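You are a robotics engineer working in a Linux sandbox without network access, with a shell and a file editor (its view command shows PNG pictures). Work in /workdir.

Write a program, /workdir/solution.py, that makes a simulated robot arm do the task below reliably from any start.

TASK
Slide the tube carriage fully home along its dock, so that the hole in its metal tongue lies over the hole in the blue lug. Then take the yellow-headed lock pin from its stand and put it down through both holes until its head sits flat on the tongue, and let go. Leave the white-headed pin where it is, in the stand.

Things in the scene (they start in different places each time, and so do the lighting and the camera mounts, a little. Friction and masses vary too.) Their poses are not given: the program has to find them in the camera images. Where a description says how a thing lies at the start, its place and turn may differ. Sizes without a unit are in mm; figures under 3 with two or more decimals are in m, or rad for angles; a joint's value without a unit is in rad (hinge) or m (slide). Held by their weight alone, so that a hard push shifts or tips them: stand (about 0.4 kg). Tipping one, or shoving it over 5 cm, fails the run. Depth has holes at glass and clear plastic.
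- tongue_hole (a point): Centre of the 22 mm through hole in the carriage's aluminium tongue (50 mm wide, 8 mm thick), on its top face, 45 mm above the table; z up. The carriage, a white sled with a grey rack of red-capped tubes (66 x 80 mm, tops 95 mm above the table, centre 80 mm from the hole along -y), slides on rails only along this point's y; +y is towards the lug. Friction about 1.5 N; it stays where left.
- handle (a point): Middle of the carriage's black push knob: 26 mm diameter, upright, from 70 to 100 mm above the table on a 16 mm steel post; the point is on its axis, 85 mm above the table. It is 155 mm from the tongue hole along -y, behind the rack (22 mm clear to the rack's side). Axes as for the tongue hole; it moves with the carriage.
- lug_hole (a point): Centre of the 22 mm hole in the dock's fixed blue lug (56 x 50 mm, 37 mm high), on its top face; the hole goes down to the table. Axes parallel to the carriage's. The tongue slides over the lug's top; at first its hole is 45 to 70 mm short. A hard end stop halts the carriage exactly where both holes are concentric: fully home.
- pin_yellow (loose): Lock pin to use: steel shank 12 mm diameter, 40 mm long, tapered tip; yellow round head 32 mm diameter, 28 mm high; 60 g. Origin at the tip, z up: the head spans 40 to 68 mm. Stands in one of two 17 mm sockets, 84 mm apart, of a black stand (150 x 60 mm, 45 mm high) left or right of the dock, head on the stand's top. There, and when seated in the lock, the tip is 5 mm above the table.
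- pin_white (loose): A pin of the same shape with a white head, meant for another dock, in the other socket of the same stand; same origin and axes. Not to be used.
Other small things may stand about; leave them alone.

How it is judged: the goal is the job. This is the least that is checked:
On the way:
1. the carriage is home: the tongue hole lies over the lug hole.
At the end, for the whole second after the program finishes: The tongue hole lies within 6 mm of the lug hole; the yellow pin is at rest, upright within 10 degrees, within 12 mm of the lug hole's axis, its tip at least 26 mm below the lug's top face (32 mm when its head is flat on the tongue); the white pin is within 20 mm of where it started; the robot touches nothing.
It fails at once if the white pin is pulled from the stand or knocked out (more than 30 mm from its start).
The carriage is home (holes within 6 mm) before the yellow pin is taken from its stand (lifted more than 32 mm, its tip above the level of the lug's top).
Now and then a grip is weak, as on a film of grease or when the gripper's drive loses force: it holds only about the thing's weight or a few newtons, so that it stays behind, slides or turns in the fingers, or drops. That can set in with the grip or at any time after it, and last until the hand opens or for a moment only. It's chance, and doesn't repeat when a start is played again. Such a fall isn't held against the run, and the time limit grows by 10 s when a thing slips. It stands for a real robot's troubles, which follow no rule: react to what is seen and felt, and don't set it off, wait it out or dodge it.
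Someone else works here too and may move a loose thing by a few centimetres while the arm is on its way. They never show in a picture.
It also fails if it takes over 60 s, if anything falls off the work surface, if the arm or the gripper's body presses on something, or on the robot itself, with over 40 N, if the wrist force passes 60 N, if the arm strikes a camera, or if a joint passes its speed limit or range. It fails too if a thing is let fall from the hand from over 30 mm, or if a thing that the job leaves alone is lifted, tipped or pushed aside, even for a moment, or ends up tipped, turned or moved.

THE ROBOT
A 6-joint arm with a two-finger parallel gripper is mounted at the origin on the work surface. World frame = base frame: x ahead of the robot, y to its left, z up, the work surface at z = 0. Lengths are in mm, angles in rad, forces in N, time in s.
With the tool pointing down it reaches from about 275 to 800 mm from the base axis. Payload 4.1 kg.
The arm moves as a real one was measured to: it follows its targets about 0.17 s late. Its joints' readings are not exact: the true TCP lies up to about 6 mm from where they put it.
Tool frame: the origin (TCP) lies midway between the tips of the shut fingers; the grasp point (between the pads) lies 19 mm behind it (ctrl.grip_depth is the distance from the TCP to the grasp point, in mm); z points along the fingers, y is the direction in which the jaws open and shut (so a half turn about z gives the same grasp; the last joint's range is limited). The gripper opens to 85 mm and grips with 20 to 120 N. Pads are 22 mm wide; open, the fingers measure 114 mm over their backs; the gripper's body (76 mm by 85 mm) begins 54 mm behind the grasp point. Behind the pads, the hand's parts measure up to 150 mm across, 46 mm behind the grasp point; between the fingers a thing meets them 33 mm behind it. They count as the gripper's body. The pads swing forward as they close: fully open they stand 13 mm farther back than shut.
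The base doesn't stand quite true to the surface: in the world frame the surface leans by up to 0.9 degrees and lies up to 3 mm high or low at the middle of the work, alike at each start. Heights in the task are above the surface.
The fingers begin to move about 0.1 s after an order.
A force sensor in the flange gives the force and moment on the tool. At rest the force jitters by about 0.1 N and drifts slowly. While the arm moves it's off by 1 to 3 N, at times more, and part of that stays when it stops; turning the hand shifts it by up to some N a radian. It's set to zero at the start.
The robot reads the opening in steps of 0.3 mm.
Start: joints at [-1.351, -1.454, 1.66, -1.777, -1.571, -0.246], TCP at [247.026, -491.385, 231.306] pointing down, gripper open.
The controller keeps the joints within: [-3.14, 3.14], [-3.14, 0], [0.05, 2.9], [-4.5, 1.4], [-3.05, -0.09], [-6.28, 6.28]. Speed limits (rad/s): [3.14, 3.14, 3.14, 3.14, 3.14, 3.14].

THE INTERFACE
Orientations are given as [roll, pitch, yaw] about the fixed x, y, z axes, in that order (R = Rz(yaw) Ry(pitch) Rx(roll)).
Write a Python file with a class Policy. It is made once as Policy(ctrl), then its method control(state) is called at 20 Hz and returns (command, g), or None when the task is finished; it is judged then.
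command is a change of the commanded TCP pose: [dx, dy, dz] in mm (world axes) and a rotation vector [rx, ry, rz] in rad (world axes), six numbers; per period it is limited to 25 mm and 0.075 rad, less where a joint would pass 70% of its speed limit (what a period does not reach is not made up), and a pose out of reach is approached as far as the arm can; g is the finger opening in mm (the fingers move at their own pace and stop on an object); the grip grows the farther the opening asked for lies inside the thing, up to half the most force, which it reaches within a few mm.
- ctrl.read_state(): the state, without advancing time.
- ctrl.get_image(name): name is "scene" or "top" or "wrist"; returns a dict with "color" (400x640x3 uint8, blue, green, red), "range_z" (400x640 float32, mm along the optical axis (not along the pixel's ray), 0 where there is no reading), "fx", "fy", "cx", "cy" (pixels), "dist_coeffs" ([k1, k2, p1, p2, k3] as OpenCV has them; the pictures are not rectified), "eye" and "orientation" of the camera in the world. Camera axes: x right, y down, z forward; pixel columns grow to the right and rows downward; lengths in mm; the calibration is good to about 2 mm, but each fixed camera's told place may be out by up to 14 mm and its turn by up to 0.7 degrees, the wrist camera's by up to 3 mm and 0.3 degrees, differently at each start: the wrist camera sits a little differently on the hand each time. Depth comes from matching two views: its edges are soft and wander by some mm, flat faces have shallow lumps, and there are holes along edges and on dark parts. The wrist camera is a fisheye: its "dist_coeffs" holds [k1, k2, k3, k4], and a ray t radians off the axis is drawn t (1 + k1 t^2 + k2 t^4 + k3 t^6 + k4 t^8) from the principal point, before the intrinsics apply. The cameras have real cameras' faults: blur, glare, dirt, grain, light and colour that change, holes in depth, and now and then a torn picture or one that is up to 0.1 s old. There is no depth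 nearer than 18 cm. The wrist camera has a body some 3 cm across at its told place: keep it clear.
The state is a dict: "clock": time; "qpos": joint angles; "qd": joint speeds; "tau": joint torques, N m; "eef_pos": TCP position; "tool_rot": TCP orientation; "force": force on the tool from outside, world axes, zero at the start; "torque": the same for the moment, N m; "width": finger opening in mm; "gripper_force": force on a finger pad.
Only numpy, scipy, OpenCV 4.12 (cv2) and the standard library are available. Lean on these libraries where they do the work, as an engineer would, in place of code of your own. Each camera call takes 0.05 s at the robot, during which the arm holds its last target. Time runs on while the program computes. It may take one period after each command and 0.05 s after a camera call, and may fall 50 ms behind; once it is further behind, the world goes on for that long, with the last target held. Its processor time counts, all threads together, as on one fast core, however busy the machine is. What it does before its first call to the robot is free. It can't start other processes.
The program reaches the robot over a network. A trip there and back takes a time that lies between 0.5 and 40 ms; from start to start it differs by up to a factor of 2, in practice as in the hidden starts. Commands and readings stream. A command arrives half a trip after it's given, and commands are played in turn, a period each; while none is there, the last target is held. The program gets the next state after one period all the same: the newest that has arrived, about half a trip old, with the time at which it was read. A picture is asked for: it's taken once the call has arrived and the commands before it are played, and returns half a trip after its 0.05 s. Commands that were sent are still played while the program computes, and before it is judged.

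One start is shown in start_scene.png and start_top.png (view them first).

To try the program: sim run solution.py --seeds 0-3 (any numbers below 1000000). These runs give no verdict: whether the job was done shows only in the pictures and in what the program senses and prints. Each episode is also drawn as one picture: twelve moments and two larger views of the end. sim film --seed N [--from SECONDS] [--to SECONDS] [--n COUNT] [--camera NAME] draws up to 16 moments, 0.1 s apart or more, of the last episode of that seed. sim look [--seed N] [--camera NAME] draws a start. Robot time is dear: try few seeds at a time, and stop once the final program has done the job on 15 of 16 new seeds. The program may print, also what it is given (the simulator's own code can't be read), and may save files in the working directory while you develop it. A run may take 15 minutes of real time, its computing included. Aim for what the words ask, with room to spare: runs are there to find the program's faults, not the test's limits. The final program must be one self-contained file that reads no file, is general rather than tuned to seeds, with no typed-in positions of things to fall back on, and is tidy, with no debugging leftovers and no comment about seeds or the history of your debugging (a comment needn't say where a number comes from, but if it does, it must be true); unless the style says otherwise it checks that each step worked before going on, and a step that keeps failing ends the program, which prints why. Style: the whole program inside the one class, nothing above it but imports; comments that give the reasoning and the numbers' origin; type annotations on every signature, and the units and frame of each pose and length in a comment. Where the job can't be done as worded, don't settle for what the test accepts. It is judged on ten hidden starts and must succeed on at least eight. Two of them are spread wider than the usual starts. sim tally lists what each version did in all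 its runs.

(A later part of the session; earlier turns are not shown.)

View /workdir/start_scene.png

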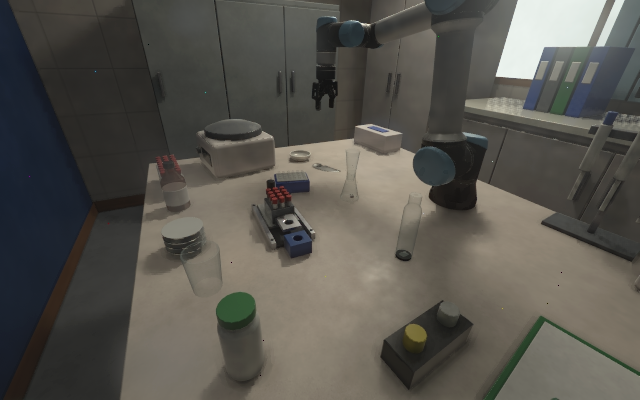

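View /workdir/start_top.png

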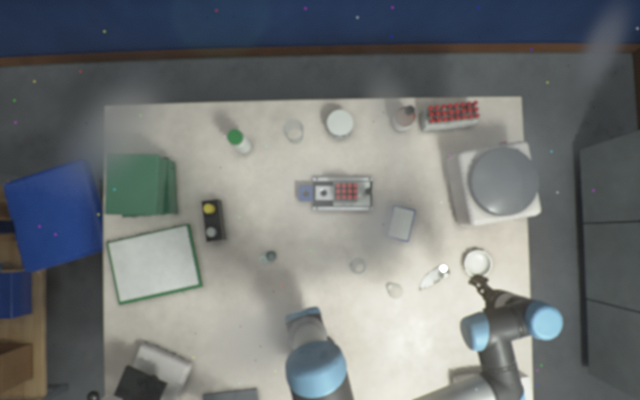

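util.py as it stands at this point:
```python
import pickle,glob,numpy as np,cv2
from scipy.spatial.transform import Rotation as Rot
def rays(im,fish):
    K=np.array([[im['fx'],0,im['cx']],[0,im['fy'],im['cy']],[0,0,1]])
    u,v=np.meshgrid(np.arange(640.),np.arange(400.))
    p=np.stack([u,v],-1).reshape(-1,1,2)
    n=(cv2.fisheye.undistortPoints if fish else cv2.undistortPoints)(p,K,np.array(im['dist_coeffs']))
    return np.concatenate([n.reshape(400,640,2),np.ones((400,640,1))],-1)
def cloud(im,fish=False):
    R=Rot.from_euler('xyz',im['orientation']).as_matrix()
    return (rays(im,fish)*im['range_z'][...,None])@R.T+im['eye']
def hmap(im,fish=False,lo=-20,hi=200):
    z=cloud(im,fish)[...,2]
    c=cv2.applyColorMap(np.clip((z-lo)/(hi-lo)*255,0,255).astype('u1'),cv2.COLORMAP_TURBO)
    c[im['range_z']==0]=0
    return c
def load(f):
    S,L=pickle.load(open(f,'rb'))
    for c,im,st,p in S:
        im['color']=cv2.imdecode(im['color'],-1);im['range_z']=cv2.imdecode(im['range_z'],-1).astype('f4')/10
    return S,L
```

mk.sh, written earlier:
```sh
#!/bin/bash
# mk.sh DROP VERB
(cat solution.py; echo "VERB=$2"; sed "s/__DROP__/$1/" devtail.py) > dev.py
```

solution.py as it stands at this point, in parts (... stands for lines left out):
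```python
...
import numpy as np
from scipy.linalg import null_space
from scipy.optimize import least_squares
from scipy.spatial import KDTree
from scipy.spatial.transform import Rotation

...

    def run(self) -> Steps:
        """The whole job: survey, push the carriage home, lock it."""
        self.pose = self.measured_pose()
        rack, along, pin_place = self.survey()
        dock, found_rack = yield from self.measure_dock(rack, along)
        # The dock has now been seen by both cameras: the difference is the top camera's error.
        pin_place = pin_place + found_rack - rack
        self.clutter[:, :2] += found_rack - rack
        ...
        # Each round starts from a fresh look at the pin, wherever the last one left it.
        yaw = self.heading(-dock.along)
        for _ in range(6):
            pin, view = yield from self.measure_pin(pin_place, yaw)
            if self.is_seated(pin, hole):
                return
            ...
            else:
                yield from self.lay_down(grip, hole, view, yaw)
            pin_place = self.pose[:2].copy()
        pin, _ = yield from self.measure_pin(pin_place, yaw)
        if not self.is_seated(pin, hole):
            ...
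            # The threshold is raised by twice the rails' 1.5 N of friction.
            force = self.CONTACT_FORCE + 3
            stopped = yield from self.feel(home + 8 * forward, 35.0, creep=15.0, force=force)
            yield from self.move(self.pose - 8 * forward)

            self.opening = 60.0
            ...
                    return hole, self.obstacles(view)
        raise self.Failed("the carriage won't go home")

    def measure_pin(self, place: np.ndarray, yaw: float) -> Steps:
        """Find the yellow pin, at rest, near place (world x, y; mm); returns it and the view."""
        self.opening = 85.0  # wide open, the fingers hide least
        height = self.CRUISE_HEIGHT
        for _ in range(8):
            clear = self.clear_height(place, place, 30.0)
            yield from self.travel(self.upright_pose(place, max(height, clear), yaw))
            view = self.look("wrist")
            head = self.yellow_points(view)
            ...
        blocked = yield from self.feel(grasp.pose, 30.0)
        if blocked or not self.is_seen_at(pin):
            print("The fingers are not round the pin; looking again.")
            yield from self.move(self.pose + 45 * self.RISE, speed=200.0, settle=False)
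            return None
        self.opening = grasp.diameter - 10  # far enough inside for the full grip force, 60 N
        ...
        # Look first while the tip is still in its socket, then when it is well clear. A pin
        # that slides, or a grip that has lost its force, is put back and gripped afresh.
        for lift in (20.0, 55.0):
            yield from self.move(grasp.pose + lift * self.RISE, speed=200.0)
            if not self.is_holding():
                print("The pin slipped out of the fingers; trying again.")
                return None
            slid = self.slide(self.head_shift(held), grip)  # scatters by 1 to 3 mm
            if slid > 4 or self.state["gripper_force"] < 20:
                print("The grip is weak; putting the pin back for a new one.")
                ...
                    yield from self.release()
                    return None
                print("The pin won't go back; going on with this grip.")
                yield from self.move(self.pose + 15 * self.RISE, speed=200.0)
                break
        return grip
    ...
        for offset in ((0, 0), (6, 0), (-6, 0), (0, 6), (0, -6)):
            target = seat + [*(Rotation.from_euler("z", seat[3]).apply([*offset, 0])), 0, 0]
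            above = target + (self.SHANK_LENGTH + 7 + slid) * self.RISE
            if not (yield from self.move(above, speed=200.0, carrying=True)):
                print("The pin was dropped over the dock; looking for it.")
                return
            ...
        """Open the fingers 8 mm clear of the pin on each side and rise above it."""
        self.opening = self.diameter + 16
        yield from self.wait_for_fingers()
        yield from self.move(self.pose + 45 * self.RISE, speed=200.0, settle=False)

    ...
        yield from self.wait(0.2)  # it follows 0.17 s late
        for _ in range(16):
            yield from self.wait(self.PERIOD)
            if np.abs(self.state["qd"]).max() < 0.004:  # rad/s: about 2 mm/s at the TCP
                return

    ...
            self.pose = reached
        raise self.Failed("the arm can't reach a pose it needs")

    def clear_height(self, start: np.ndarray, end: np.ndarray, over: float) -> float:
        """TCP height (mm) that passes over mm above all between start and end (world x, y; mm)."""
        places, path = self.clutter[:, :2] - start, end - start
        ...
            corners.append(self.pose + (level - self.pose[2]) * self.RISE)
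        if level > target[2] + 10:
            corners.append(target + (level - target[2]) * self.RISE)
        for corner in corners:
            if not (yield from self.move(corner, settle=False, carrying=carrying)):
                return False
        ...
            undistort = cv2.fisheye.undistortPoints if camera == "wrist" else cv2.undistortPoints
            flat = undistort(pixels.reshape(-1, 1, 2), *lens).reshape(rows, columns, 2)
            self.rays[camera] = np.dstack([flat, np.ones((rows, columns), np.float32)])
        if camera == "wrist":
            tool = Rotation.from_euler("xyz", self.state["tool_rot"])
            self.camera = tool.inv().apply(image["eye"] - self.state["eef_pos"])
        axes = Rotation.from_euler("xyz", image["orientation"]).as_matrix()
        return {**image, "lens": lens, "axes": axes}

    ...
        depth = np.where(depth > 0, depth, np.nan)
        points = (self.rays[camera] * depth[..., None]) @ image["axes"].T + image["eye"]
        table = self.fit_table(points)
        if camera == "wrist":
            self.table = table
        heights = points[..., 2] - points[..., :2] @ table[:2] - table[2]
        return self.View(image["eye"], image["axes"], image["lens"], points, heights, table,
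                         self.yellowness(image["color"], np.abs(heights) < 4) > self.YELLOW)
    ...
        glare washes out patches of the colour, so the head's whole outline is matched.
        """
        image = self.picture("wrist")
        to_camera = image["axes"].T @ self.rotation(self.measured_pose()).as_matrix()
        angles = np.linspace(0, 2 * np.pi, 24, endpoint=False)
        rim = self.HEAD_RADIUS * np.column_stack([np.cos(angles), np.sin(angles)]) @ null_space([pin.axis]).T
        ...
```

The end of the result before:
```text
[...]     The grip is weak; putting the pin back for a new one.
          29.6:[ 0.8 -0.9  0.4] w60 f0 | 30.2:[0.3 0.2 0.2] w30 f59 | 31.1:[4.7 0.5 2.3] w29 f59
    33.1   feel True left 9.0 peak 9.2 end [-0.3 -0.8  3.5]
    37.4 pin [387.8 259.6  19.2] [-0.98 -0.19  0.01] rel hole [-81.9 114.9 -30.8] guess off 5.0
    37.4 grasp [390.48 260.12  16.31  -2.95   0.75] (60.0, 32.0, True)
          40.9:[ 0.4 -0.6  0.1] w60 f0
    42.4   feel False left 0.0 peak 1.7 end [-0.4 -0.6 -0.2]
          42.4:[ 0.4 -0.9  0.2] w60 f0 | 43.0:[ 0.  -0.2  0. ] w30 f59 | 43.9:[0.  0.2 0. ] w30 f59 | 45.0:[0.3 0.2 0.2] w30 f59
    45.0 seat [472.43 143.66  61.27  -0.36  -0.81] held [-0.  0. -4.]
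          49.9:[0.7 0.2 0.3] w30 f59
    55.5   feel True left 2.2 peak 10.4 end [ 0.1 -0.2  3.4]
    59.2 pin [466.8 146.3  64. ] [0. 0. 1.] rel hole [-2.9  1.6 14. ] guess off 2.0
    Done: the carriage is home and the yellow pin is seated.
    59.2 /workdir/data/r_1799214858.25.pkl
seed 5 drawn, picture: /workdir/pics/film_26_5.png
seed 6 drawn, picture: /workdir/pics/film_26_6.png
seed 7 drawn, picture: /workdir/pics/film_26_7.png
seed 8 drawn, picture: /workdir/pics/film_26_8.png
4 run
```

```bash
cd /workdir; python3 - <<'E'
s=open('solution.py').read()
def rep(a,b):
    global s
    assert s.count(a)==1,a
    s=s.replace(a,b)
def between(a,b,new):
    global s
    i=s.index(a);j=s.index(b,i);s=s[:i]+new+s[j:]
between("    def move(","    def clear_height(",'''    def move(self, *route: np.ndarray, speed: float = 450.0, settle: bool = True,
             carrying: bool = False) -> Steps:
        """Go in straight legs through the poses of route, at speed (mm/s) at most.

        Returns False if it was carrying the pin and lost it; the arm then stops where it is.
        """
        route = [self.unwound(pose) for pose in route]
        for pose in route:
            if abs(pose[3]) > 4.7:  # go the long way round rather than near the last joint's limit
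                pose[3] -= np.copysign(2 * np.pi, pose[3])
        for _ in range(3):
            for change in self.profile(np.diff([self.pose, *route], axis=0), speed):
                if carrying and not self.is_holding():
                    return False
                yield self.step_to(self.pose + change)
            if not settle:
                return True
            yield from self.settle()
            miss = self.measured_pose() - self.pose
            if np.linalg.norm(miss[:3]) < 1.5 and np.abs(miss[3:]).max() < 0.01:
                return not carrying or self.is_holding()
            # The controller doesn't make up what it had to cut short: go on from where it is.
            route, self.pose = route[-1:], self.pose + miss
        raise self.Failed("the arm can't reach a pose it needs")

    def profile(self, legs: np.ndarray, speed: float) -> np.ndarray:
        """Per-period changes of pose that cover the legs (changes of pose) at speed (mm/s)."""
        steps = []
        for leg in legs:
            # 450 mm/s and 1.35 rad/s are 90% of what commands may ask for.
            seconds = max(np.linalg.norm(leg[:3]) / speed, np.linalg.norm(leg[3:]) / 1.35)
            count = int(seconds / self.PERIOD) + 1
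            steps += [leg / count] * count + [0 * leg] * 2
        # A running mean over 0.3 s ramps the speed (1.5 m/s^2). With the two idle periods after
        # each leg, it rounds the corners by under 10 mm.
        return convolve(steps[:-2], np.full((6, 1), 1 / 6), method="direct")

''')
between("        for corner in corners:","    def feel(",'''        return (yield from self.move(*corners, target, carrying=carrying))

''')
rep("from scipy.spatial import KDTree","from scipy.signal import convolve\nfrom scipy.spatial import KDTree")
rep("< 0.004:  # rad/s: about 2 mm/s at the TCP","< 0.008:  # rad/s: about 4 mm/s at the TCP")
rep("self.measure_pin(pin_place, yaw)\n            if","self.measure_pin(pin_place)\n            if")
rep("self.measure_pin(pin_place, yaw)","self.measure_pin(pin_place)")
rep("def measure_pin(self, place: np.ndarray, yaw: float)","def measure_pin(self, place: np.ndarray)")
rep("max(height, clear), yaw))","max(height, clear), self.pose[3]))")
rep('''fingers; trying again.")
                return None''','''fingers; trying again.")
                yield from self.release()
                return None''')
rep("yield from self.move(self.pose - 8 * forward)","yield from self.move(self.pose - 8 * forward, settle=False)")
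rep('''        yield from self.move(self.pose + 45 * self.RISE, speed=200.0, settle=False)

    def is_h''','''        yield from self.move(self.pose + 45 * self.RISE, settle=False)

    def is_h''')
rep("            yield from self.move(self.pose + 45 * self.RISE, speed=200.0, settle=False)","            yield from self.move(self.pose + 45 * self.RISE, settle=False)")
rep("grasp.pose + lift * self.RISE, speed=200.0","grasp.pose + lift * self.RISE, speed=80.0")
rep("self.pose + 15 * self.RISE, speed=200.0","self.pose + 15 * self.RISE, speed=80.0")
rep("self.move(above, speed=200.0, carrying=True)","self.move(above, speed=250.0, carrying=True)")
rep('''        if camera == "wrist":
            tool = Rotation.from_euler("xyz", self.state["tool_rot"])
            self.camera = tool.inv().apply(image["eye"] - self.state["eef_pos"])
''','')
rep('''        self.pose = self.measured_pose()
        rack,''','''        self.pose = self.measured_pose()
        eye = self.picture("wrist")["eye"]
        self.camera = self.rotation(self.pose).inv().apply(eye - self.pose[:3])
        rack,''')
rep('''image["axes"].T @ self.rotation(self.measured_pose())''','''image["axes"].T @ self.rotation(self.pose)''')
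open('solution.py','w').write(s)
E
grep -n "above = \|move(above" solution.py; rm data/r_*; ./mk.sh 1 1; sim run dev.py --seeds 9-12
```

```text
343:            above = target + (self.SHANK_LENGTH + 7 + slid) * self.RISE
344:            if not (yield from self.move(above, speed=250.0, carrying=True)):
350:        yield from self.move(above)
seed 9: ran (53.53 s, 0.43 s of it while the program computed)
  peaks (forces smoothed over 0.04 s; joint_speed as a share of its limit): {'wrist_N': 13.77, 'joint_speed': 0.52}
  printed:
    2.5 dock lug [494.1 106.7  42.9] ang 9 gap 50.4 span 152.6
    5.2   feel False left 0.0 peak 2.0 end [-0.9  0.8  0.5]
    8.4   feel True left 7.1 peak 15.0 end [ 0.5 -5.7 -3.4]
    10.4 home: hole-lug [-0.5  1.5  8.4]
    12.4 pin [577.7 404.7  65.3] [0. 0. 1.] rel hole [ 84.1 296.4  13.9] guess off 2.0
    12.4 grasp [577.68 404.66  56.76  -1.41   0.  ] (60.0, 32.0, True)
          13.5:[-1.2 -0.8 -0.5] w60 f0
    15.1   feel False left 0.0 peak 1.6 end [0.6 0.3 0.2]
          15.1:[-0.7 -0.6 -0.4] w60 f0 | 15.6:[-0.7  1.8 -0.5] w30 f60 | 16.5:[-0.7  1.9 -0.5] w30 f59 | 17.6:[-1.   2.2 -0.6] w30 f59
    17.6 seat [493.58 108.25  56.84  -1.41  -0.  ] held [-0.   0.  -8.5]
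    18.4 FORCED DROP
    The pin was dropped on the way; looking for it.
    20.0 pin [483.1 156.6  21.4] [-0.4  -0.92  0.03] rel hole [-10.5  48.3 -29.9] guess off 28.0
    20.0 grasp [495.89 185.92  16.49  -1.98   0.  ] (40.0, 12.0, False)
          21.9:[-0.4  0.8 -0.1] w40 f0
    23.4   feel False left 0.0 peak 1.5 end [0.2 0.2 0.1]
    The pin lies awkwardly; moving it to a free place.
          23.4:[-0.7  0.2 -0.2] w40 f0 | 24.0:[-0.7  1.5 -0.3] w9 f61 | 24.9:[-0.7  1.6 -0.3] w9 f61 | 26.0:[-1.   1.9 -0.4] w9 f61
    31.4   feel True left 2.6 peak 11.3 end [-0.9  0.5  4.8]
    34.1 pin [424.9 226.   20.7] [-0.93  0.36 -0.02] rel hole [-68.7 117.8 -30.6] guess off 33.0
    34.1 grasp [427.82 224.89  18.22   2.78   0.9 ] (60.0, 32.0, True)
          36.4:[0.8 0.5 0.2] w60 f0
    38.0   feel False left 0.0 peak 1.7 end [ 0.8 -0.1 -0.8]
          38.0:[1.4 0.9 0.7] w60 f0 | 38.5:[1.  2.4 0.4] w30 f59 | 39.5:[1.  2.  0.5] w30 f59 | 40.6:[0.7 2.  0.3] w30 f59
    40.6 seat [493.99 105.74  62.26  -1.41  -0.69] held [ 0. -0. -4.]
          44.2:[0.7 2.1 0.3] w30 f59
    49.0   feel True left 3.1 peak 11.4 end [-0.8 -0.3  2.1]
    51.7 pin [493.5 108.7  65.3] [0. 0. 1.] rel hole [-0.1  0.5 13.9] guess off 3.0
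    Done: the carriage is home and the yellow pin is seated.
    51.7 /workdir/data/r_1799215014.82.pkl
seed 10: ran (40.96 s, 0.4 s of it while the program computed)
  peaks (forces smoothed over 0.04 s; joint_speed as a share of its limit): {'wrist_N': 14.08, 'joint_speed': 0.45}
  printed:
    2.4 dock lug [590.6 109.9  41.8] ang -12 gap 48.8 span 152.7
    5.1   feel False left 0.0 peak 2.3 end [-1.1 -0.3 -0.8]
    7.8   feel True left 10.2 peak 11.6 end [-1.7 -4.  -1.2]
    9.8 home: hole-lug [0.5 0.5 8.2]
    12.2 pin [ 444.  -316.2   65.6] [0. 0. 1.] rel hole [-147.1 -426.6   15.6] guess off 4.0
    12.2 grasp [ 444.02 -316.21   57.08   -1.79    0.  ] (60.0, 32.0, True)
          13.3:[-0.4 -0.3 -0.2] w60 f0
    14.8   feel False left 0.0 peak 1.7 end [-0.4  0.8 -1. ]
          14.8:[-0.1 -0.3 -0.1] w60 f0 | 15.4:[-0.  -1.1  0. ] w30 f60 | 16.3:[ 0.2 -1.   0.1] w30 f59 | 17.4:[ 0.2 -0.7  0.1] w30 f59
    17.4 seat [591.09 110.44  55.43  -1.79  -0.  ] held [-0.   0.  -8.5]
    18.1 FORCED DROP
    The pin was dropped on the way; looking for it.
    20.5 pin [ 573.3 -119.5   36.8] [0.02 0.85 0.53] rel hole [ -17.8 -230.   -13.1] guess off 110.0
    20.5 grasp [ 573.29 -120.14   32.89    1.54    0.15] (60.0, 32.0, True)
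          24.1:[-3.5 -2.5 -1.3] w60 f0
    25.6   feel False left 0.0 peak 1.6 end [ 1.2  0.1 -1.1]
          25.6:[-3.  -2.4 -1.5] w60 f0 | 26.2:[-3.3 -1.  -1.8] w30 f60 | 27.1:[-3.3 -0.9 -1.7] w30 f60 | 28.2:[-3.3 -0.9 -1.7] w30 f60
    28.2 seat [590.44 107.48  61.32  -1.79  -0.86] held [ 0.  0. -4.]
          31.9:[-3.3 -0.9 -1.7] w30 f60
    36.4   feel True left 6.7 peak 15.5 end [ 1.6 -1.5  4.2]
    39.2 pin [592.3 116.1  64. ] [0. 0. 1.] rel hole [ 1.2  5.6 14. ] guess off 6.0
    Done: the carriage is home and the yellow pin is seated.
    39.2 /workdir/data/r_1799214997.75.pkl
seed 11: ran (51.18 s, 0.47 s of it while the program computed)
  peaks (forces smoothed over 0.04 s; joint_speed as a share of its limit): {'wrist_N': 13.28, 'joint_speed': 0.57}
  printed:
    1.9 dock lug [463.1  -9.8  42.6] ang -16 gap 63.4 span 151.6
    4.6   feel False left 0.0 peak 1.7 end [0.9 0.5 0.5]
    7.7   feel True left 9.9 peak 14.2 end [-2.2 -5.3 -2.6]
    9.5 home: hole-lug [1.5 2.  8.1]
    11.3 pin [389.7 326.   61.7] [0. 0. 1.] rel hole [-75.  333.7  11.1] guess off 5.0
    11.3 grasp [389.66 325.95  53.24  -1.86   0.  ] (60.0, 32.0, True)
          12.4:[-0.4  0.1 -0.2] w60 f0
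    13.9   feel False left 0.0 peak 1.5 end [-1.   0.6 -0.6]
          13.9:[0.2 0.1 0.1] w60 f0 | 14.5:[0.5 1.8 0.2] w30 f59 | 15.4:[0.6 1.9 0.2] w30 f59 | 16.5:[0.3 1.9 0.1] w30 f59
    16.5 seat [464.63  -7.79  56.13  -1.86  -0.  ] held [ 0.  -0.  -8.5]
    17.2 FORCED DROP
    The pin was dropped on the way; looking for it.
    19.2 pin [440.   68.   18.8] [ 0.01 -0.03 -1.  ] rel hole [-24.7  75.8 -31.9] guess off 46.0
    19.2 grasp [437.24  70.42  47.81  -0.56   0.75] (40.0, 12.0, False)
          21.4:[ 0.4  4.9 -0.1] w40 f0
    23.0   feel False left 0.0 peak 1.5 end [ 0.2 -0.2 -0.1]
    The pin lies awkwardly; moving it to a free place.
          23.0:[ 0.5  4.7 -0.1] w40 f0 | 23.5:[0.5 1.5 0.1] w10 f59 | 24.4:[ 0.1  1.5 -0. ] w10 f59 | 25.5:[ 0.1  1.5 -0. ] w10 f59
    30.6   feel False left 0.0 peak 1.4 end [ 0.3 -0.1 -0.2]
    33.3 pin [497.8 123.7  20.9] [ 0.86 -0.51  0.02] rel hole [ 33.2 131.5 -29.7] guess off 28.0
    33.3 grasp [495.47 125.08  17.97  -0.53   0.75] (60.0, 32.0, True)
          35.1:[-0.4 -0.2 -0.1] w60 f0
    36.6   feel False left 0.0 peak 1.5 end [ 0.2 -0.3 -0.8]
          36.6:[-0.  -0.2 -0. ] w60 f0 | 37.1:[-0.3  2.  -0.2] w30 f59 | 38.0:[-0.9  2.4 -0.6] w30 f59 | 39.1:[-0.9  2.4 -0.6] w30 f59
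    39.1 seat [464.56 -10.66  61.84  -1.6   -0.8 ] held [-0. -0. -4.]
          41.7:[-0.3  1.7 -0.2] w30 f59
    46.7   feel True left 1.3 peak 12.0 end [ 1.4 -0.9  3.8]
    49.3 pin [463.8  -3.   64.4] [0. 0. 1.] rel hole [-0.8  4.7 13.7] guess off 4.0
    Done: the carriage is home and the yellow pin is seated.
    49.3 /workdir/data/r_1799215011.44.pkl
seed 12: ran (41.61 s, 0.39 s of it while the program computed)
  peaks (forces smoothed over 0.04 s; joint_speed as a share of its limit): {'wrist_N': 11.92, 'joint_speed': 0.53}
  printed:
    2.8 dock lug [570.7 200.6  44.5] ang -12 gap 45.6 span 153.7
    5.5   feel False left 0.0 peak 1.6 end [ 0.  -0.3  0.4]
    8.6   feel True left 6.3 peak 13.3 end [-2.5 -4.3 -0.8]
    10.3 home: hole-lug [1. 1. 8.]
    12.2 pin [ 557.2 -209.1   69.3] [0. 0. 1.] rel hole [ -14.5 -410.7   16.8] guess off 2.0
    12.2 grasp [ 557.24 -209.08   60.82   -1.77    0.  ] (60.0, 32.0, True)
          13.3:[-0.8  0.1 -0.3] w60 f0
    14.8   feel False left 0.0 peak 1.6 end [ 0.7 -0.6 -0.6]
          14.8:[-0.4 -0.3 -0.2] w60 f0 | 15.4:[-0.4  0.7 -0.2] w30 f60 | 16.3:[-0.1  0.8 -0.1] w30 f59 | 17.4:[-0.1  0.8 -0.1] w30 f59
    17.4 seat [571.73 201.58  58.    -1.77  -0.  ] held [ 0.   0.  -8.5]
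    18.4 FORCED DROP
    The pin was dropped on the way; looking for it.
    21.4 pin [445.6 -65.9  27. ] [-0.23  0.94  0.26] rel hole [-126.1 -267.5  -25.5] guess off 303.0
    21.4 grasp [446.14 -68.12  23.74   1.81   0.6 ] (60.0, 32.0, True)
          24.7:[1.3 1.1 0.4] w60 f0
    26.2   feel False left 0.0 peak 1.7 end [ 0.5 -0.8 -0.4]
          26.2:[1.7 1.6 0.8] w60 f0 | 26.8:[1.  0.6 0.5] w29 f60 | 27.7:[1.  0.9 0.5] w29 f60 | 28.8:[0.7 0.9 0.3] w29 f60
    28.8 seat [571.21 199.04  63.45  -1.77  -0.7 ] held [-0.  0. -4.]
          32.5:[1.7 0.6 0.8] w29 f60
    37.3   feel True left 4.2 peak 11.8 end [ 0.1 -1.   3. ]
    39.9 pin [570.8 202.7  66.5] [0. 0. 1.] rel hole [-0.9  1.1 14. ] guess off 2.0
    Done: the carriage is home and the yellow pin is seated.
    39.9 /workdir/data/r_1799214998.59.pkl
seed 9 drawn, picture: /workdir/pics/film_30_9.png
seed 10 drawn, picture: /workdir/pics/film_30_10.png
seed 11 drawn, picture: /workdir/pics/film_30_11.png
seed 12 drawn, picture: /workdir/pics/film_30_12.png
4 run
```

View /workdir/pics/film_30_11.png

```bash
cd /workdir; cat > t8.py <<'E'
from util import *
from solution import Policy
class C:
    def get_image(s,n): return s.im
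ims=[]
for f in sorted(glob.glob('data/s0*')):
    d=pickle.load(open(f,'rb'));ims+=[('top',d['top']),('scene',d['scene'])]
for f in glob.glob('data/r_*')+glob.glob('old/r_*'):
    ims+=[(s[0],s[1]) for s in load(f)[0] if s[0]=='top'][:1]
for n,im in ims:
    c=C();c.im=im;p=Policy(c);v=p.look(n)
    m=v.yellow&(np.hypot(v.points[...,0],v.points[...,1])<900)&(v.heights>3)&(v.heights<135)
    k,l,st,_=cv2.connectedComponentsWithStats(m.astype('u1'))
    o=1+np.argsort(-st[1:,4])[:3]
    print(n,[(int(st[i,4]),v.points[l==i].mean(0).round().tolist()) for i in o])
E
python3 t8.py; sed -n 1,365p solution.py
```

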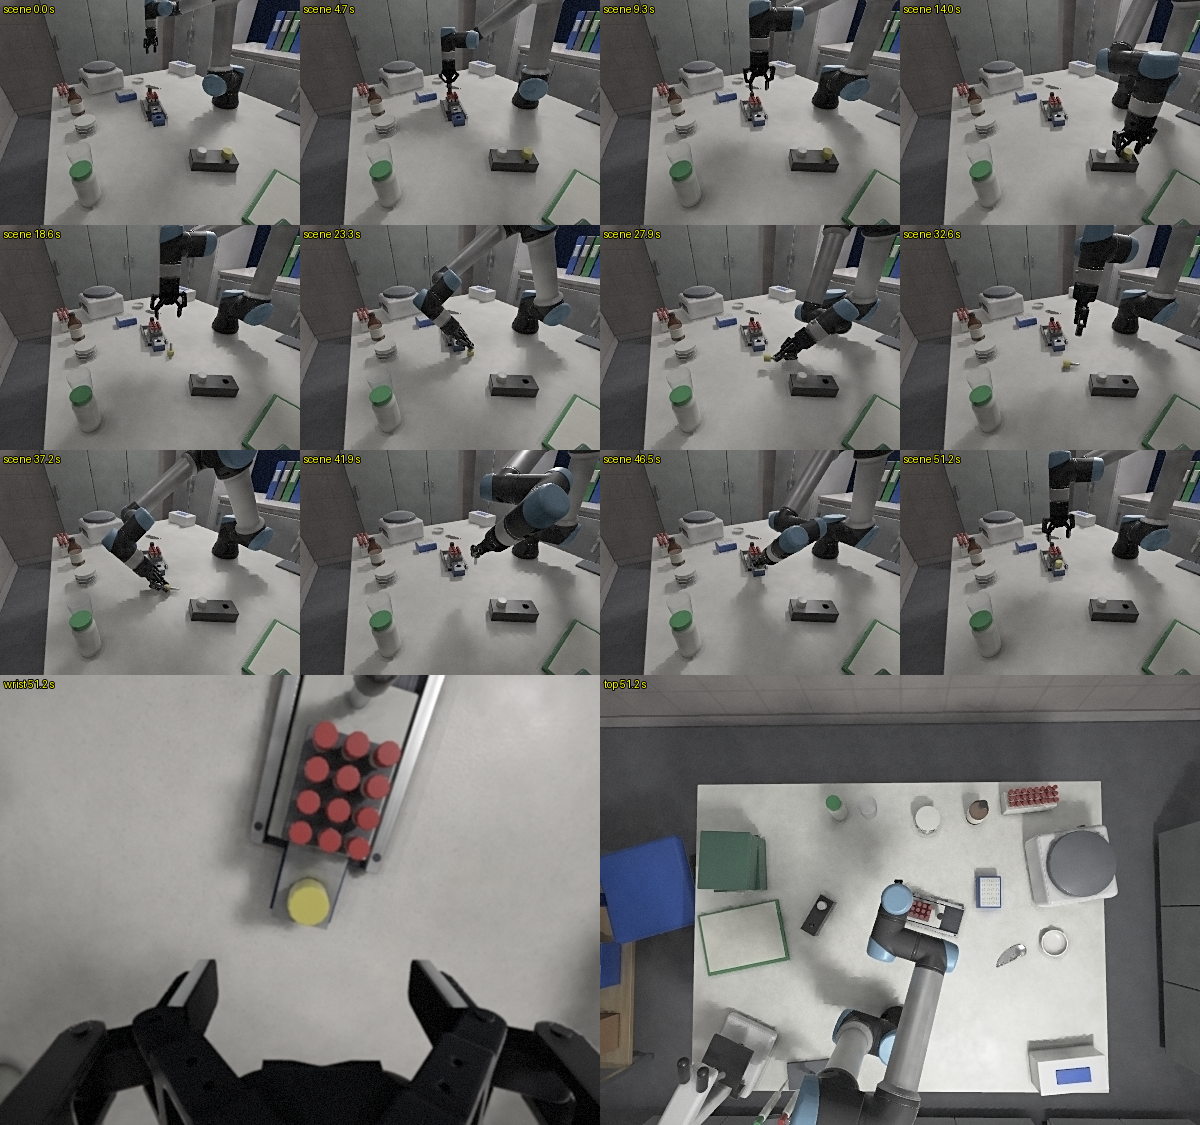

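```text
top [(117, [531.0, -376.0, 74.0])]
scene [(94, [535.0, -362.0, 60.0])]
top [(134, [494.0, -335.0, 78.0])]
scene [(103, [481.0, -332.0, 47.0]), (86, [495.0, -71.0, 3.0]), (22, [367.0, 180.0, -3.0])]
top [(124, [480.0, -251.0, 52.0])]
scene [(101, [498.0, -260.0, 53.0]), (1, [607.0, 166.0, 3.0])]
top [(117, [438.0, -200.0, 71.0])]
scene [(125, [435.0, -198.0, 66.0]), (4, [72.0, 3.0, 40.0]), (4, [72.0, 13.0, 21.0])]
top [(95, [499.0, 222.0, 62.0])]
scene [(358, [509.0, 226.0, 66.0]), (10, [459.0, 298.0, 11.0]), (7, [82.0, -2.0, 41.0])]
top [(140, [450.0, -370.0, 48.0])]
scene [(82, [459.0, -367.0, 73.0])]
top [(136, [375.0, 357.0, 54.0])]
scene [(310, [392.0, 362.0, 69.0])]
top [(133, [516.0, -264.0, 67.0])]
scene [(105, [507.0, -251.0, 61.0])]
top [(103, [593.0, 416.0, 56.0])]
top [(118, [437.0, -310.0, 63.0])]
top [(116, [556.0, -195.0, 61.0])]
top [(109, [373.0, 323.0, 62.0])]
top [(135, [376.0, 358.0, 54.0])]
top [(135, [516.0, -264.0, 66.0])]
top [(134, [459.0, 299.0, 66.0])]
top [(94, [499.0, 222.0, 63.0])]
from itertools import product
from operator import itemgetter
from typing import Any, Generator, Iterable, NamedTuple, Optional

import cv2
import numpy as np
from scipy.linalg import null_space
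from scipy.optimize import least_squares
from scipy.signal import convolve
from scipy.spatial import KDTree
from scipy.spatial.transform import Rotation


class Policy:
    """Push the tube carriage home, then lock it with the yellow pin.

    The fixed cameras (out by up to 14 mm and 0.7 degrees) only say where to look. Whatever is
    touched is measured by the wrist camera from just above it, so that the joints' reading
    error is nearly the same in the measurement and in the move that follows.

    Units are mm, rad, N and s. Points and directions are in the world frame unless marked
    "tool frame". A "height" is above the table, which is fitted anew in every picture.
    A "pose" is [x, y, z, yaw, pitch] of the TCP in the world frame, with roll = pi, so the jaws
    always open level. Yaw heads towards the wrist camera's side of the hand; pitch 0 points
    straight down, and a positive pitch leans the hand towards that heading.
    """

    # A step of the job is a generator that yields one command per period.
    Steps = Generator[np.ndarray, None, Any]

    class Failed(Exception):
        """A step kept failing; the message says why."""

    class View(NamedTuple):
        """What one camera saw; the arrays are per pixel."""
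        eye: np.ndarray      # camera position, mm, world
        axes: np.ndarray     # rotation from camera to world
        lens: tuple          # camera matrix (pixels), distortion coefficients
        points: np.ndarray   # mm, world; NaN where there is no depth
        heights: np.ndarray  # mm above the table; NaN likewise
        table: np.ndarray    # table plane, mm, world: z = table @ [x, y, 1]
        yellow: np.ndarray   # mask of the pin head's colour

    class Dock(NamedTuple):
        """The dock and its carriage as first found."""
        knob: np.ndarray     # centre of the knob's top, mm, world
        lug: np.ndarray      # centre of the lug hole's mouth, mm, world
        along: np.ndarray    # unit vector along the rails towards the lug, world
        gap: float           # mm that the carriage is short of home

    class Pin(NamedTuple):
        """The yellow pin's pose; in the world frame, or in the tool frame while it is held."""
        centre: np.ndarray   # middle of the head, mm
        axis: np.ndarray     # unit vector from the tip to the head

    class Grasp(NamedTuple):
        """A way to take the pin."""
        pose: np.ndarray
        opening: float       # mm, to come in with
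        diameter: float      # mm, of the part between the pads
        direct: bool         # whether the pin can go into the hole without a change of grip

    class Grip(NamedTuple):
        """The pin as it was gripped."""
        pin: "Policy.Pin"    # tool frame
        shift: np.ndarray    # what head_shift gave for it then, mm, tool frame

    # Sizes from the task description, mm.
    HOLE_RADIUS, TONGUE_HEIGHT, LUG_HEIGHT = 11.0, 45.0, 37.0
    KNOB_RADIUS, KNOB_HEIGHT, KNOB_TO_HOLE, RACK_TO_HOLE = 13.0, 100.0, 155.0, 80.0
    HEAD_RADIUS, HEAD_HALF, SHANK_RADIUS, SHANK_LENGTH = 16.0, 14.0, 6.0, 40.0
    PAD_HALF = 11.0

    PERIOD = 0.05          # s, 20 Hz
    UP = np.array([0.0, 0.0, 1.0])
    RISE = np.array([0.0, 0.0, 1.0, 0.0, 0.0])  # 1 mm straight up, as a change of pose
    CRUISE_HEIGHT = 170.0  # mm, TCP: a held pin's tip then clears the knob by over 20 mm
    MOST_PITCH = 0.95      # rad: the hand's body and camera then still clear the table by 20 mm
    MOST_SLIDE = 22.0      # mm: the length of head that the pads cover
    CONTACT_FORCE = 5.0    # N: above the 1 to 3 N that the sensor is off while moving
    YELLOW = 0.14          # yellowness: measured 0.2 to 0.35 on the head, mostly under 0.05 elsewhere

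    def __init__(self, ctrl: Any) -> None:
        self.ctrl = ctrl
        self.state: dict = {}
        self.pose = np.zeros(5)         # commanded pose
        self.opening = 85.0             # commanded finger opening, mm
        self.rays: dict = {}            # per camera: each pixel's ray at unit depth, camera frame
        self.table = np.zeros(3)        # latest table plane from the wrist camera, as in View
        self.camera = np.zeros(3)       # wrist camera's position, mm, tool frame
        self.clutter = np.empty((0, 3))  # all that the top camera shows: x, y (world), height; mm
        self.diameter = 0.0             # mm, of the part of the pin being gripped
        self.job = self.run()

    def control(self, state: dict) -> Optional[tuple[np.ndarray, float]]:
        """Advance the job by one period."""
        self.state = state
        try:
            return next(self.job), self.opening
        except StopIteration:
            print("Done: the carriage is home and the yellow pin is seated.")
        except self.Failed as reason:
            print(f"Stopped: {reason}.")
        return None

    # ------------------------------------------------------------------ the job

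    def run(self) -> Steps:
        """The whole job: survey, push the carriage home, lock it."""
        self.pose = self.measured_pose()
        eye = self.picture("wrist")["eye"]
        self.camera = self.rotation(self.pose).inv().apply(eye - self.pose[:3])
        rack, along, pin_place = self.survey()
        dock, found_rack = yield from self.measure_dock(rack, along)
        # The dock has now been seen by both cameras: the difference is the top camera's error.
        pin_place = pin_place + found_rack - rack
        self.clutter[:, :2] += found_rack - rack
        hole, around_hole = yield from self.push_home(dock)

        # Each round starts from a fresh look at the pin, wherever the last one left it.
        yaw = self.heading(-dock.along)
        for _ in range(6):
            pin, view = yield from self.measure_pin(pin_place)
            if self.is_seated(pin, hole):
                return
            pin_place = pin.centre[:2]
            grasp = self.plan_grasp(pin, view, yaw)
            grip = yield from self.pick(pin, grasp)
            if grip is None:
                continue
            if grasp.direct:
                yield from self.insert(grip, hole, dock.along, around_hole)
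            else:
                yield from self.lay_down(grip, hole, view, yaw)
            pin_place = self.pose[:2].copy()
        pin, _ = yield from self.measure_pin(pin_place)
        if not self.is_seated(pin, hole):
            raise self.Failed("the pin is not seated after six tries")

    def survey(self) -> tuple[np.ndarray, np.ndarray, np.ndarray]:
        """Rough rack centre, rail direction and yellow pin place (world x, y; mm)."""
        for camera in ("top", "top", "scene"):
            view = self.look(camera, frames=3)
            if camera == "top":
                self.clutter = self.map_clutter(view)
            carriage = self.find_carriage(view)
            # In its stand the head spans 45 to 73 mm.
            head = self.yellow_points(view, 40.0, 85.0)
            if carriage is not None and head is not None:
                return *carriage, np.median(head[:, :2], axis=0)
        raise self.Failed("the fixed cameras don't show both the carriage and the yellow pin")

    def measure_dock(self, rack: np.ndarray, along: np.ndarray) -> Steps:
        """Measure the dock from above; returns it and the rack's centre (world x, y; mm)."""
        for _ in range(4):
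            # From here knob and lug are both in view even if the guess is 20 mm out.
            yield from self.travel(self.upright_pose(rack + 15 * along, 235.0, self.heading(-along)))
            view = self.look("wrist", frames=2)
            carriage = self.find_carriage(view)
            if carriage is None:
                continue
            rack, along = carriage
            hole_guess = rack + self.RACK_TO_HOLE * along
            tongue = self.fit_circle(view, hole_guess, self.TONGUE_HEIGHT, self.HOLE_RADIUS, True)
            knob = self.fit_circle(view, hole_guess - self.KNOB_TO_HOLE * along,
                                   self.KNOB_HEIGHT, self.KNOB_RADIUS, False)
            if tongue is None or knob is None:
                continue
            span = np.linalg.norm((tongue - knob)[:2])
            along = (tongue - knob)[:2] / span
            # The lug's hole is 45 to 70 mm ahead: search about the middle of that range.
            lug = self.fit_circle(view, tongue[:2] + 58 * along, self.LUG_HEIGHT,
                                  self.HOLE_RADIUS, True, search=30.0)
            if lug is None or abs(span - self.KNOB_TO_HOLE) > 7:
                continue
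            gap = float((lug - tongue)[:2] @ along)
            if np.linalg.norm((lug - tongue)[:2] - gap * along) < 4:
                dock = self.Dock(knob, lug, np.append(along, 0.0), gap)
                return dock, tongue[:2] - self.RACK_TO_HOLE * along
        raise self.Failed("the wrist camera can't make out the knob and both holes")

    def push_home(self, dock: Dock) -> Steps:
        """Push the knob with the shut fingers until the end stop is felt and the holes agree.

        Returns the tongue hole's centre and the obstacle points around it (mm, world).
        """
        yaw = self.heading(-dock.along)
        forward = np.append(dock.along, [0.0, 0.0])
        # TCP pose that touches the knob once it is home. The fingertips overlap the knob's top
        # 18 mm, which keeps them above the pins' heads should the stand be just behind the dock.
        home = np.array([*dock.knob, yaw, 0.0]) - 18 * self.RISE
        home += (dock.gap - self.KNOB_RADIUS - self.PAD_HALF) * forward
        gap = dock.gap
        for _ in range(3):
            self.opening = 0.0
            behind = home - (gap + 10) * forward  # 10 mm: twice the wrist camera's worst error
            yield from self.travel(behind + 35 * self.RISE)
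            if (yield from self.feel(behind, 35.0)):
                raise self.Failed("something is in the way behind the knob")
            # Creep over the last part, as the arm goes on for 0.17 s after the stop is felt.
            # The threshold is raised by twice the rails' 1.5 N of friction.
            force = self.CONTACT_FORCE + 3
            stopped = yield from self.feel(home + 8 * forward, 35.0, creep=15.0, force=force)
            yield from self.move(self.pose - 8 * forward, settle=False)

            self.opening = 60.0
            yield from self.travel(self.upright_pose(dock.lug[:2], self.CRUISE_HEIGHT, yaw))
            view = self.look("wrist", frames=2)
            hole = self.fit_circle(view, dock.lug[:2], self.TONGUE_HEIGHT, self.HOLE_RADIUS, True,
                                   search=max(gap, 20.0))
            if hole is not None:
                gap = float((dock.lug - hole) @ dock.along)
                if stopped and abs(gap) < 3:  # the two holes are each measured to about 1.5 mm
                    return hole, self.obstacles(view)
        raise self.Failed("the carriage won't go home")

    def measure_pin(self, place: np.ndarray) -> Steps:
        """Find the yellow pin, at rest, near place (world x, y; mm); returns it and the view."""
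        self.opening = 85.0  # wide open, the fingers hide least
        height = self.CRUISE_HEIGHT
        for _ in range(8):
            clear = self.clear_height(place, place, 30.0)
            yield from self.travel(self.upright_pose(place, max(height, clear), self.pose[3]))
            view = self.look("wrist")
            head = self.yellow_points(view)
            if head is None:
                # Out of sight: ask the fixed cameras, and look again from higher up.
                height = self.CRUISE_HEIGHT + 80
                for camera in ("top", "scene"):
                    head = self.yellow_points(self.look(camera, frames=2))
                    if head is not None:
                        place = np.median(head[:, :2], axis=0)
                        break
                continue
            height = self.CRUISE_HEIGHT
            place = np.median(head[:, :2], axis=0)
            if np.linalg.norm(place - self.pose[:2]) > 35:
                continue
            # Two pictures that agree rule out a torn one, and a pin that is still rolling.
            first = self.fit_pin(view)
            for _ in range(4):
                yield from self.wait(0.1)
                view = self.look("wrist")
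                pin = self.fit_pin(view)
                if first and pin and np.linalg.norm(pin.centre - first.centre) < 1.5 \
                        and pin.axis @ first.axis > np.cos(0.1):
                    return pin, view
                first = pin
        raise self.Failed("the yellow pin can't be found at rest")

    def is_seated(self, pin: Pin, hole: np.ndarray) -> bool:
        """Whether the head is flat on the tongue with the shank in the hole (mm, world)."""
        offset = pin.centre - hole - self.HEAD_HALF * self.UP
        # The shank has 5 mm of play in the hole; 3 mm more is allowed for measuring.
        return bool(pin.axis[2] > np.cos(0.1) and abs(offset[2]) < 2.5
                    and np.linalg.norm(offset[:2]) < 8)

    def pick(self, pin: Pin, grasp: Grasp) -> Steps:
        """Grip the pin (world) and lift it; returns the Grip, or None if it must be sought again."""
        self.opening, self.diameter = grasp.opening, grasp.diameter
        yield from self.travel(grasp.pose + 35 * self.RISE)
        # Someone may have moved the pin meanwhile: check above it, and again before closing.
        if not self.is_seen_at(pin):
            print("The pin is not where it was; looking again.")
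            return None
        blocked = yield from self.feel(grasp.pose, 30.0)
        if blocked or not self.is_seen_at(pin):
            print("The fingers are not round the pin; looking again.")
            yield from self.move(self.pose + 45 * self.RISE, settle=False)
            return None
        self.opening = grasp.diameter - 10  # far enough inside for the full grip force, 60 N
        yield from self.wait_for_fingers()
        held = self.in_tool_frame(pin)
        grip = self.Grip(held, self.head_shift(held))
        if not self.is_holding() or grip.shift is None:
            print("The grip missed; trying again.")
            yield from self.release()
            return None

        # Look first while the tip is still in its socket, then when it is well clear. A pin
        # that slides, or a grip that has lost its force, is put back and gripped afresh.
        for lift in (20.0, 55.0):
            yield from self.move(grasp.pose + lift * self.RISE, speed=80.0)
            if not self.is_holding():
                print("The pin slipped out of the fingers; trying again.")
                yield from self.release()
                return None
            slid = self.slide(self.head_shift(held), grip)  # scatters by 1 to 3 mm
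            if slid > 4 or self.state["gripper_force"] < 20:
                print("The grip is weak; putting the pin back for a new one.")
                if (yield from self.lower(grasp.pose, slid)):
                    yield from self.release()
                    return None
                print("The pin won't go back; going on with this grip.")
                yield from self.move(self.pose + 15 * self.RISE, speed=80.0)
                break
        return grip

    def lower(self, target: np.ndarray, slid: float) -> Steps:
        """Lower the pin, which has slid by slid mm, to the pose target until it is felt to land.

        Returns whether it is down and may be let go.
        """
        # Aim 3 mm past the target. The arm is so stiff that a hard contact peaks at about 1.5 N
        # per mm/s: 18 mm/s keeps a surprise under 30 N, and the expected one is met creeping.
        yield from self.feel(target - 3 * self.RISE, 18.0, creep=6.0 + slid, give_way=True)
        # A tip that misses its hole stops the hand a whole shank's length short.
        return self.pose[2] - target[2] < self.MOST_SLIDE + 3 or not self.is_holding()

    def insert(self, grip: Grip, hole: np.ndarray, along: np.ndarray, around: np.ndarray) -> Steps:
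        """Carry the gripped pin to the hole, seat it and let go.

        hole and the obstacle points around it are in mm, world; along is the rails' direction.
        Returns early, hand empty, if the pin is lost on the way.
        """
        seat = self.plan_seat(grip.pin, hole, along, around)
        axes = self.rotation(seat).as_matrix()
        # Hover with the hole in sight just ahead of the held head, which hides all that lies
        # more than 20 degrees off the tool's axis.
        sight = axes @ [-np.sin(0.22), 0.0, np.cos(0.22)]
        eye = axes @ self.camera
        hover_z = hole[2] - self.TONGUE_HEIGHT + self.CRUISE_HEIGHT
        distance = (hole[2] - hover_z - eye[2]) / sight[2]
        hover = np.array([*(hole - distance * sight - eye), *seat[3:]])
        if not (yield from self.travel(hover, carrying=True)):
            print("The pin was dropped on the way; looking for it.")
            return
        again = self.fit_circle(self.look("wrist", frames=2), hole[:2], self.TONGUE_HEIGHT,
                                self.HOLE_RADIUS, True)
        if again is not None and np.linalg.norm(again - hole) < 8:
            seat[:3] += again - hole
        shift = self.head_shift(grip.pin)
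        if shift is not None:
            # The jaws have centred the head. Taking its sideways place from the camera that
            # also measured the hole cancels that camera's mounting error.
            seat[:3] -= axes[:, 1] * shift[1]
        slid = self.slide(shift, grip)  # the pin hangs this much lower than planned

        # Should the tip land on the tongue, try 6 mm off in each direction: the tapered tip
        # finds the hole from a little more than the shank's 5 mm of play.
        for offset in ((0, 0), (6, 0), (-6, 0), (0, 6), (0, -6)):
            target = seat + [*(Rotation.from_euler("z", seat[3]).apply([*offset, 0])), 0, 0]
            above = target + (self.SHANK_LENGTH + 7 + slid) * self.RISE
            if not (yield from self.move(above, speed=250.0, carrying=True)):
                print("The pin was dropped over the dock; looking for it.")
                return
            if (yield from self.lower(target, slid)):
                yield from self.release()
                return
        yield from self.move(above)
        raise self.Failed("the pin won't go into the hole")

    def lay_down(self, grip: Grip, hole: np.ndarray, view: View, yaw: float) -> Steps:
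        """Lay a pin that fell awkwardly on free table on the way to the hole (mm, world)."""
        print("The pin lies awkwardly; moving it to a free place.")
        rest = self.plan_rest(grip.pin, hole, view, yaw)
        if (yield from self.travel(rest + 25 * self.RISE, carrying=True)):
            yield from self.lower(rest, 3.0)
            yield from self.release()

    def release(self) -> Steps:
        """Open the fingers 8 mm clear of the pin on each side and rise above it."""
        self.opening = self.diameter + 16
        yield from self.wait_for_fingers()
        yield from self.move(self.pose + 45 * self.RISE, settle=False)
```

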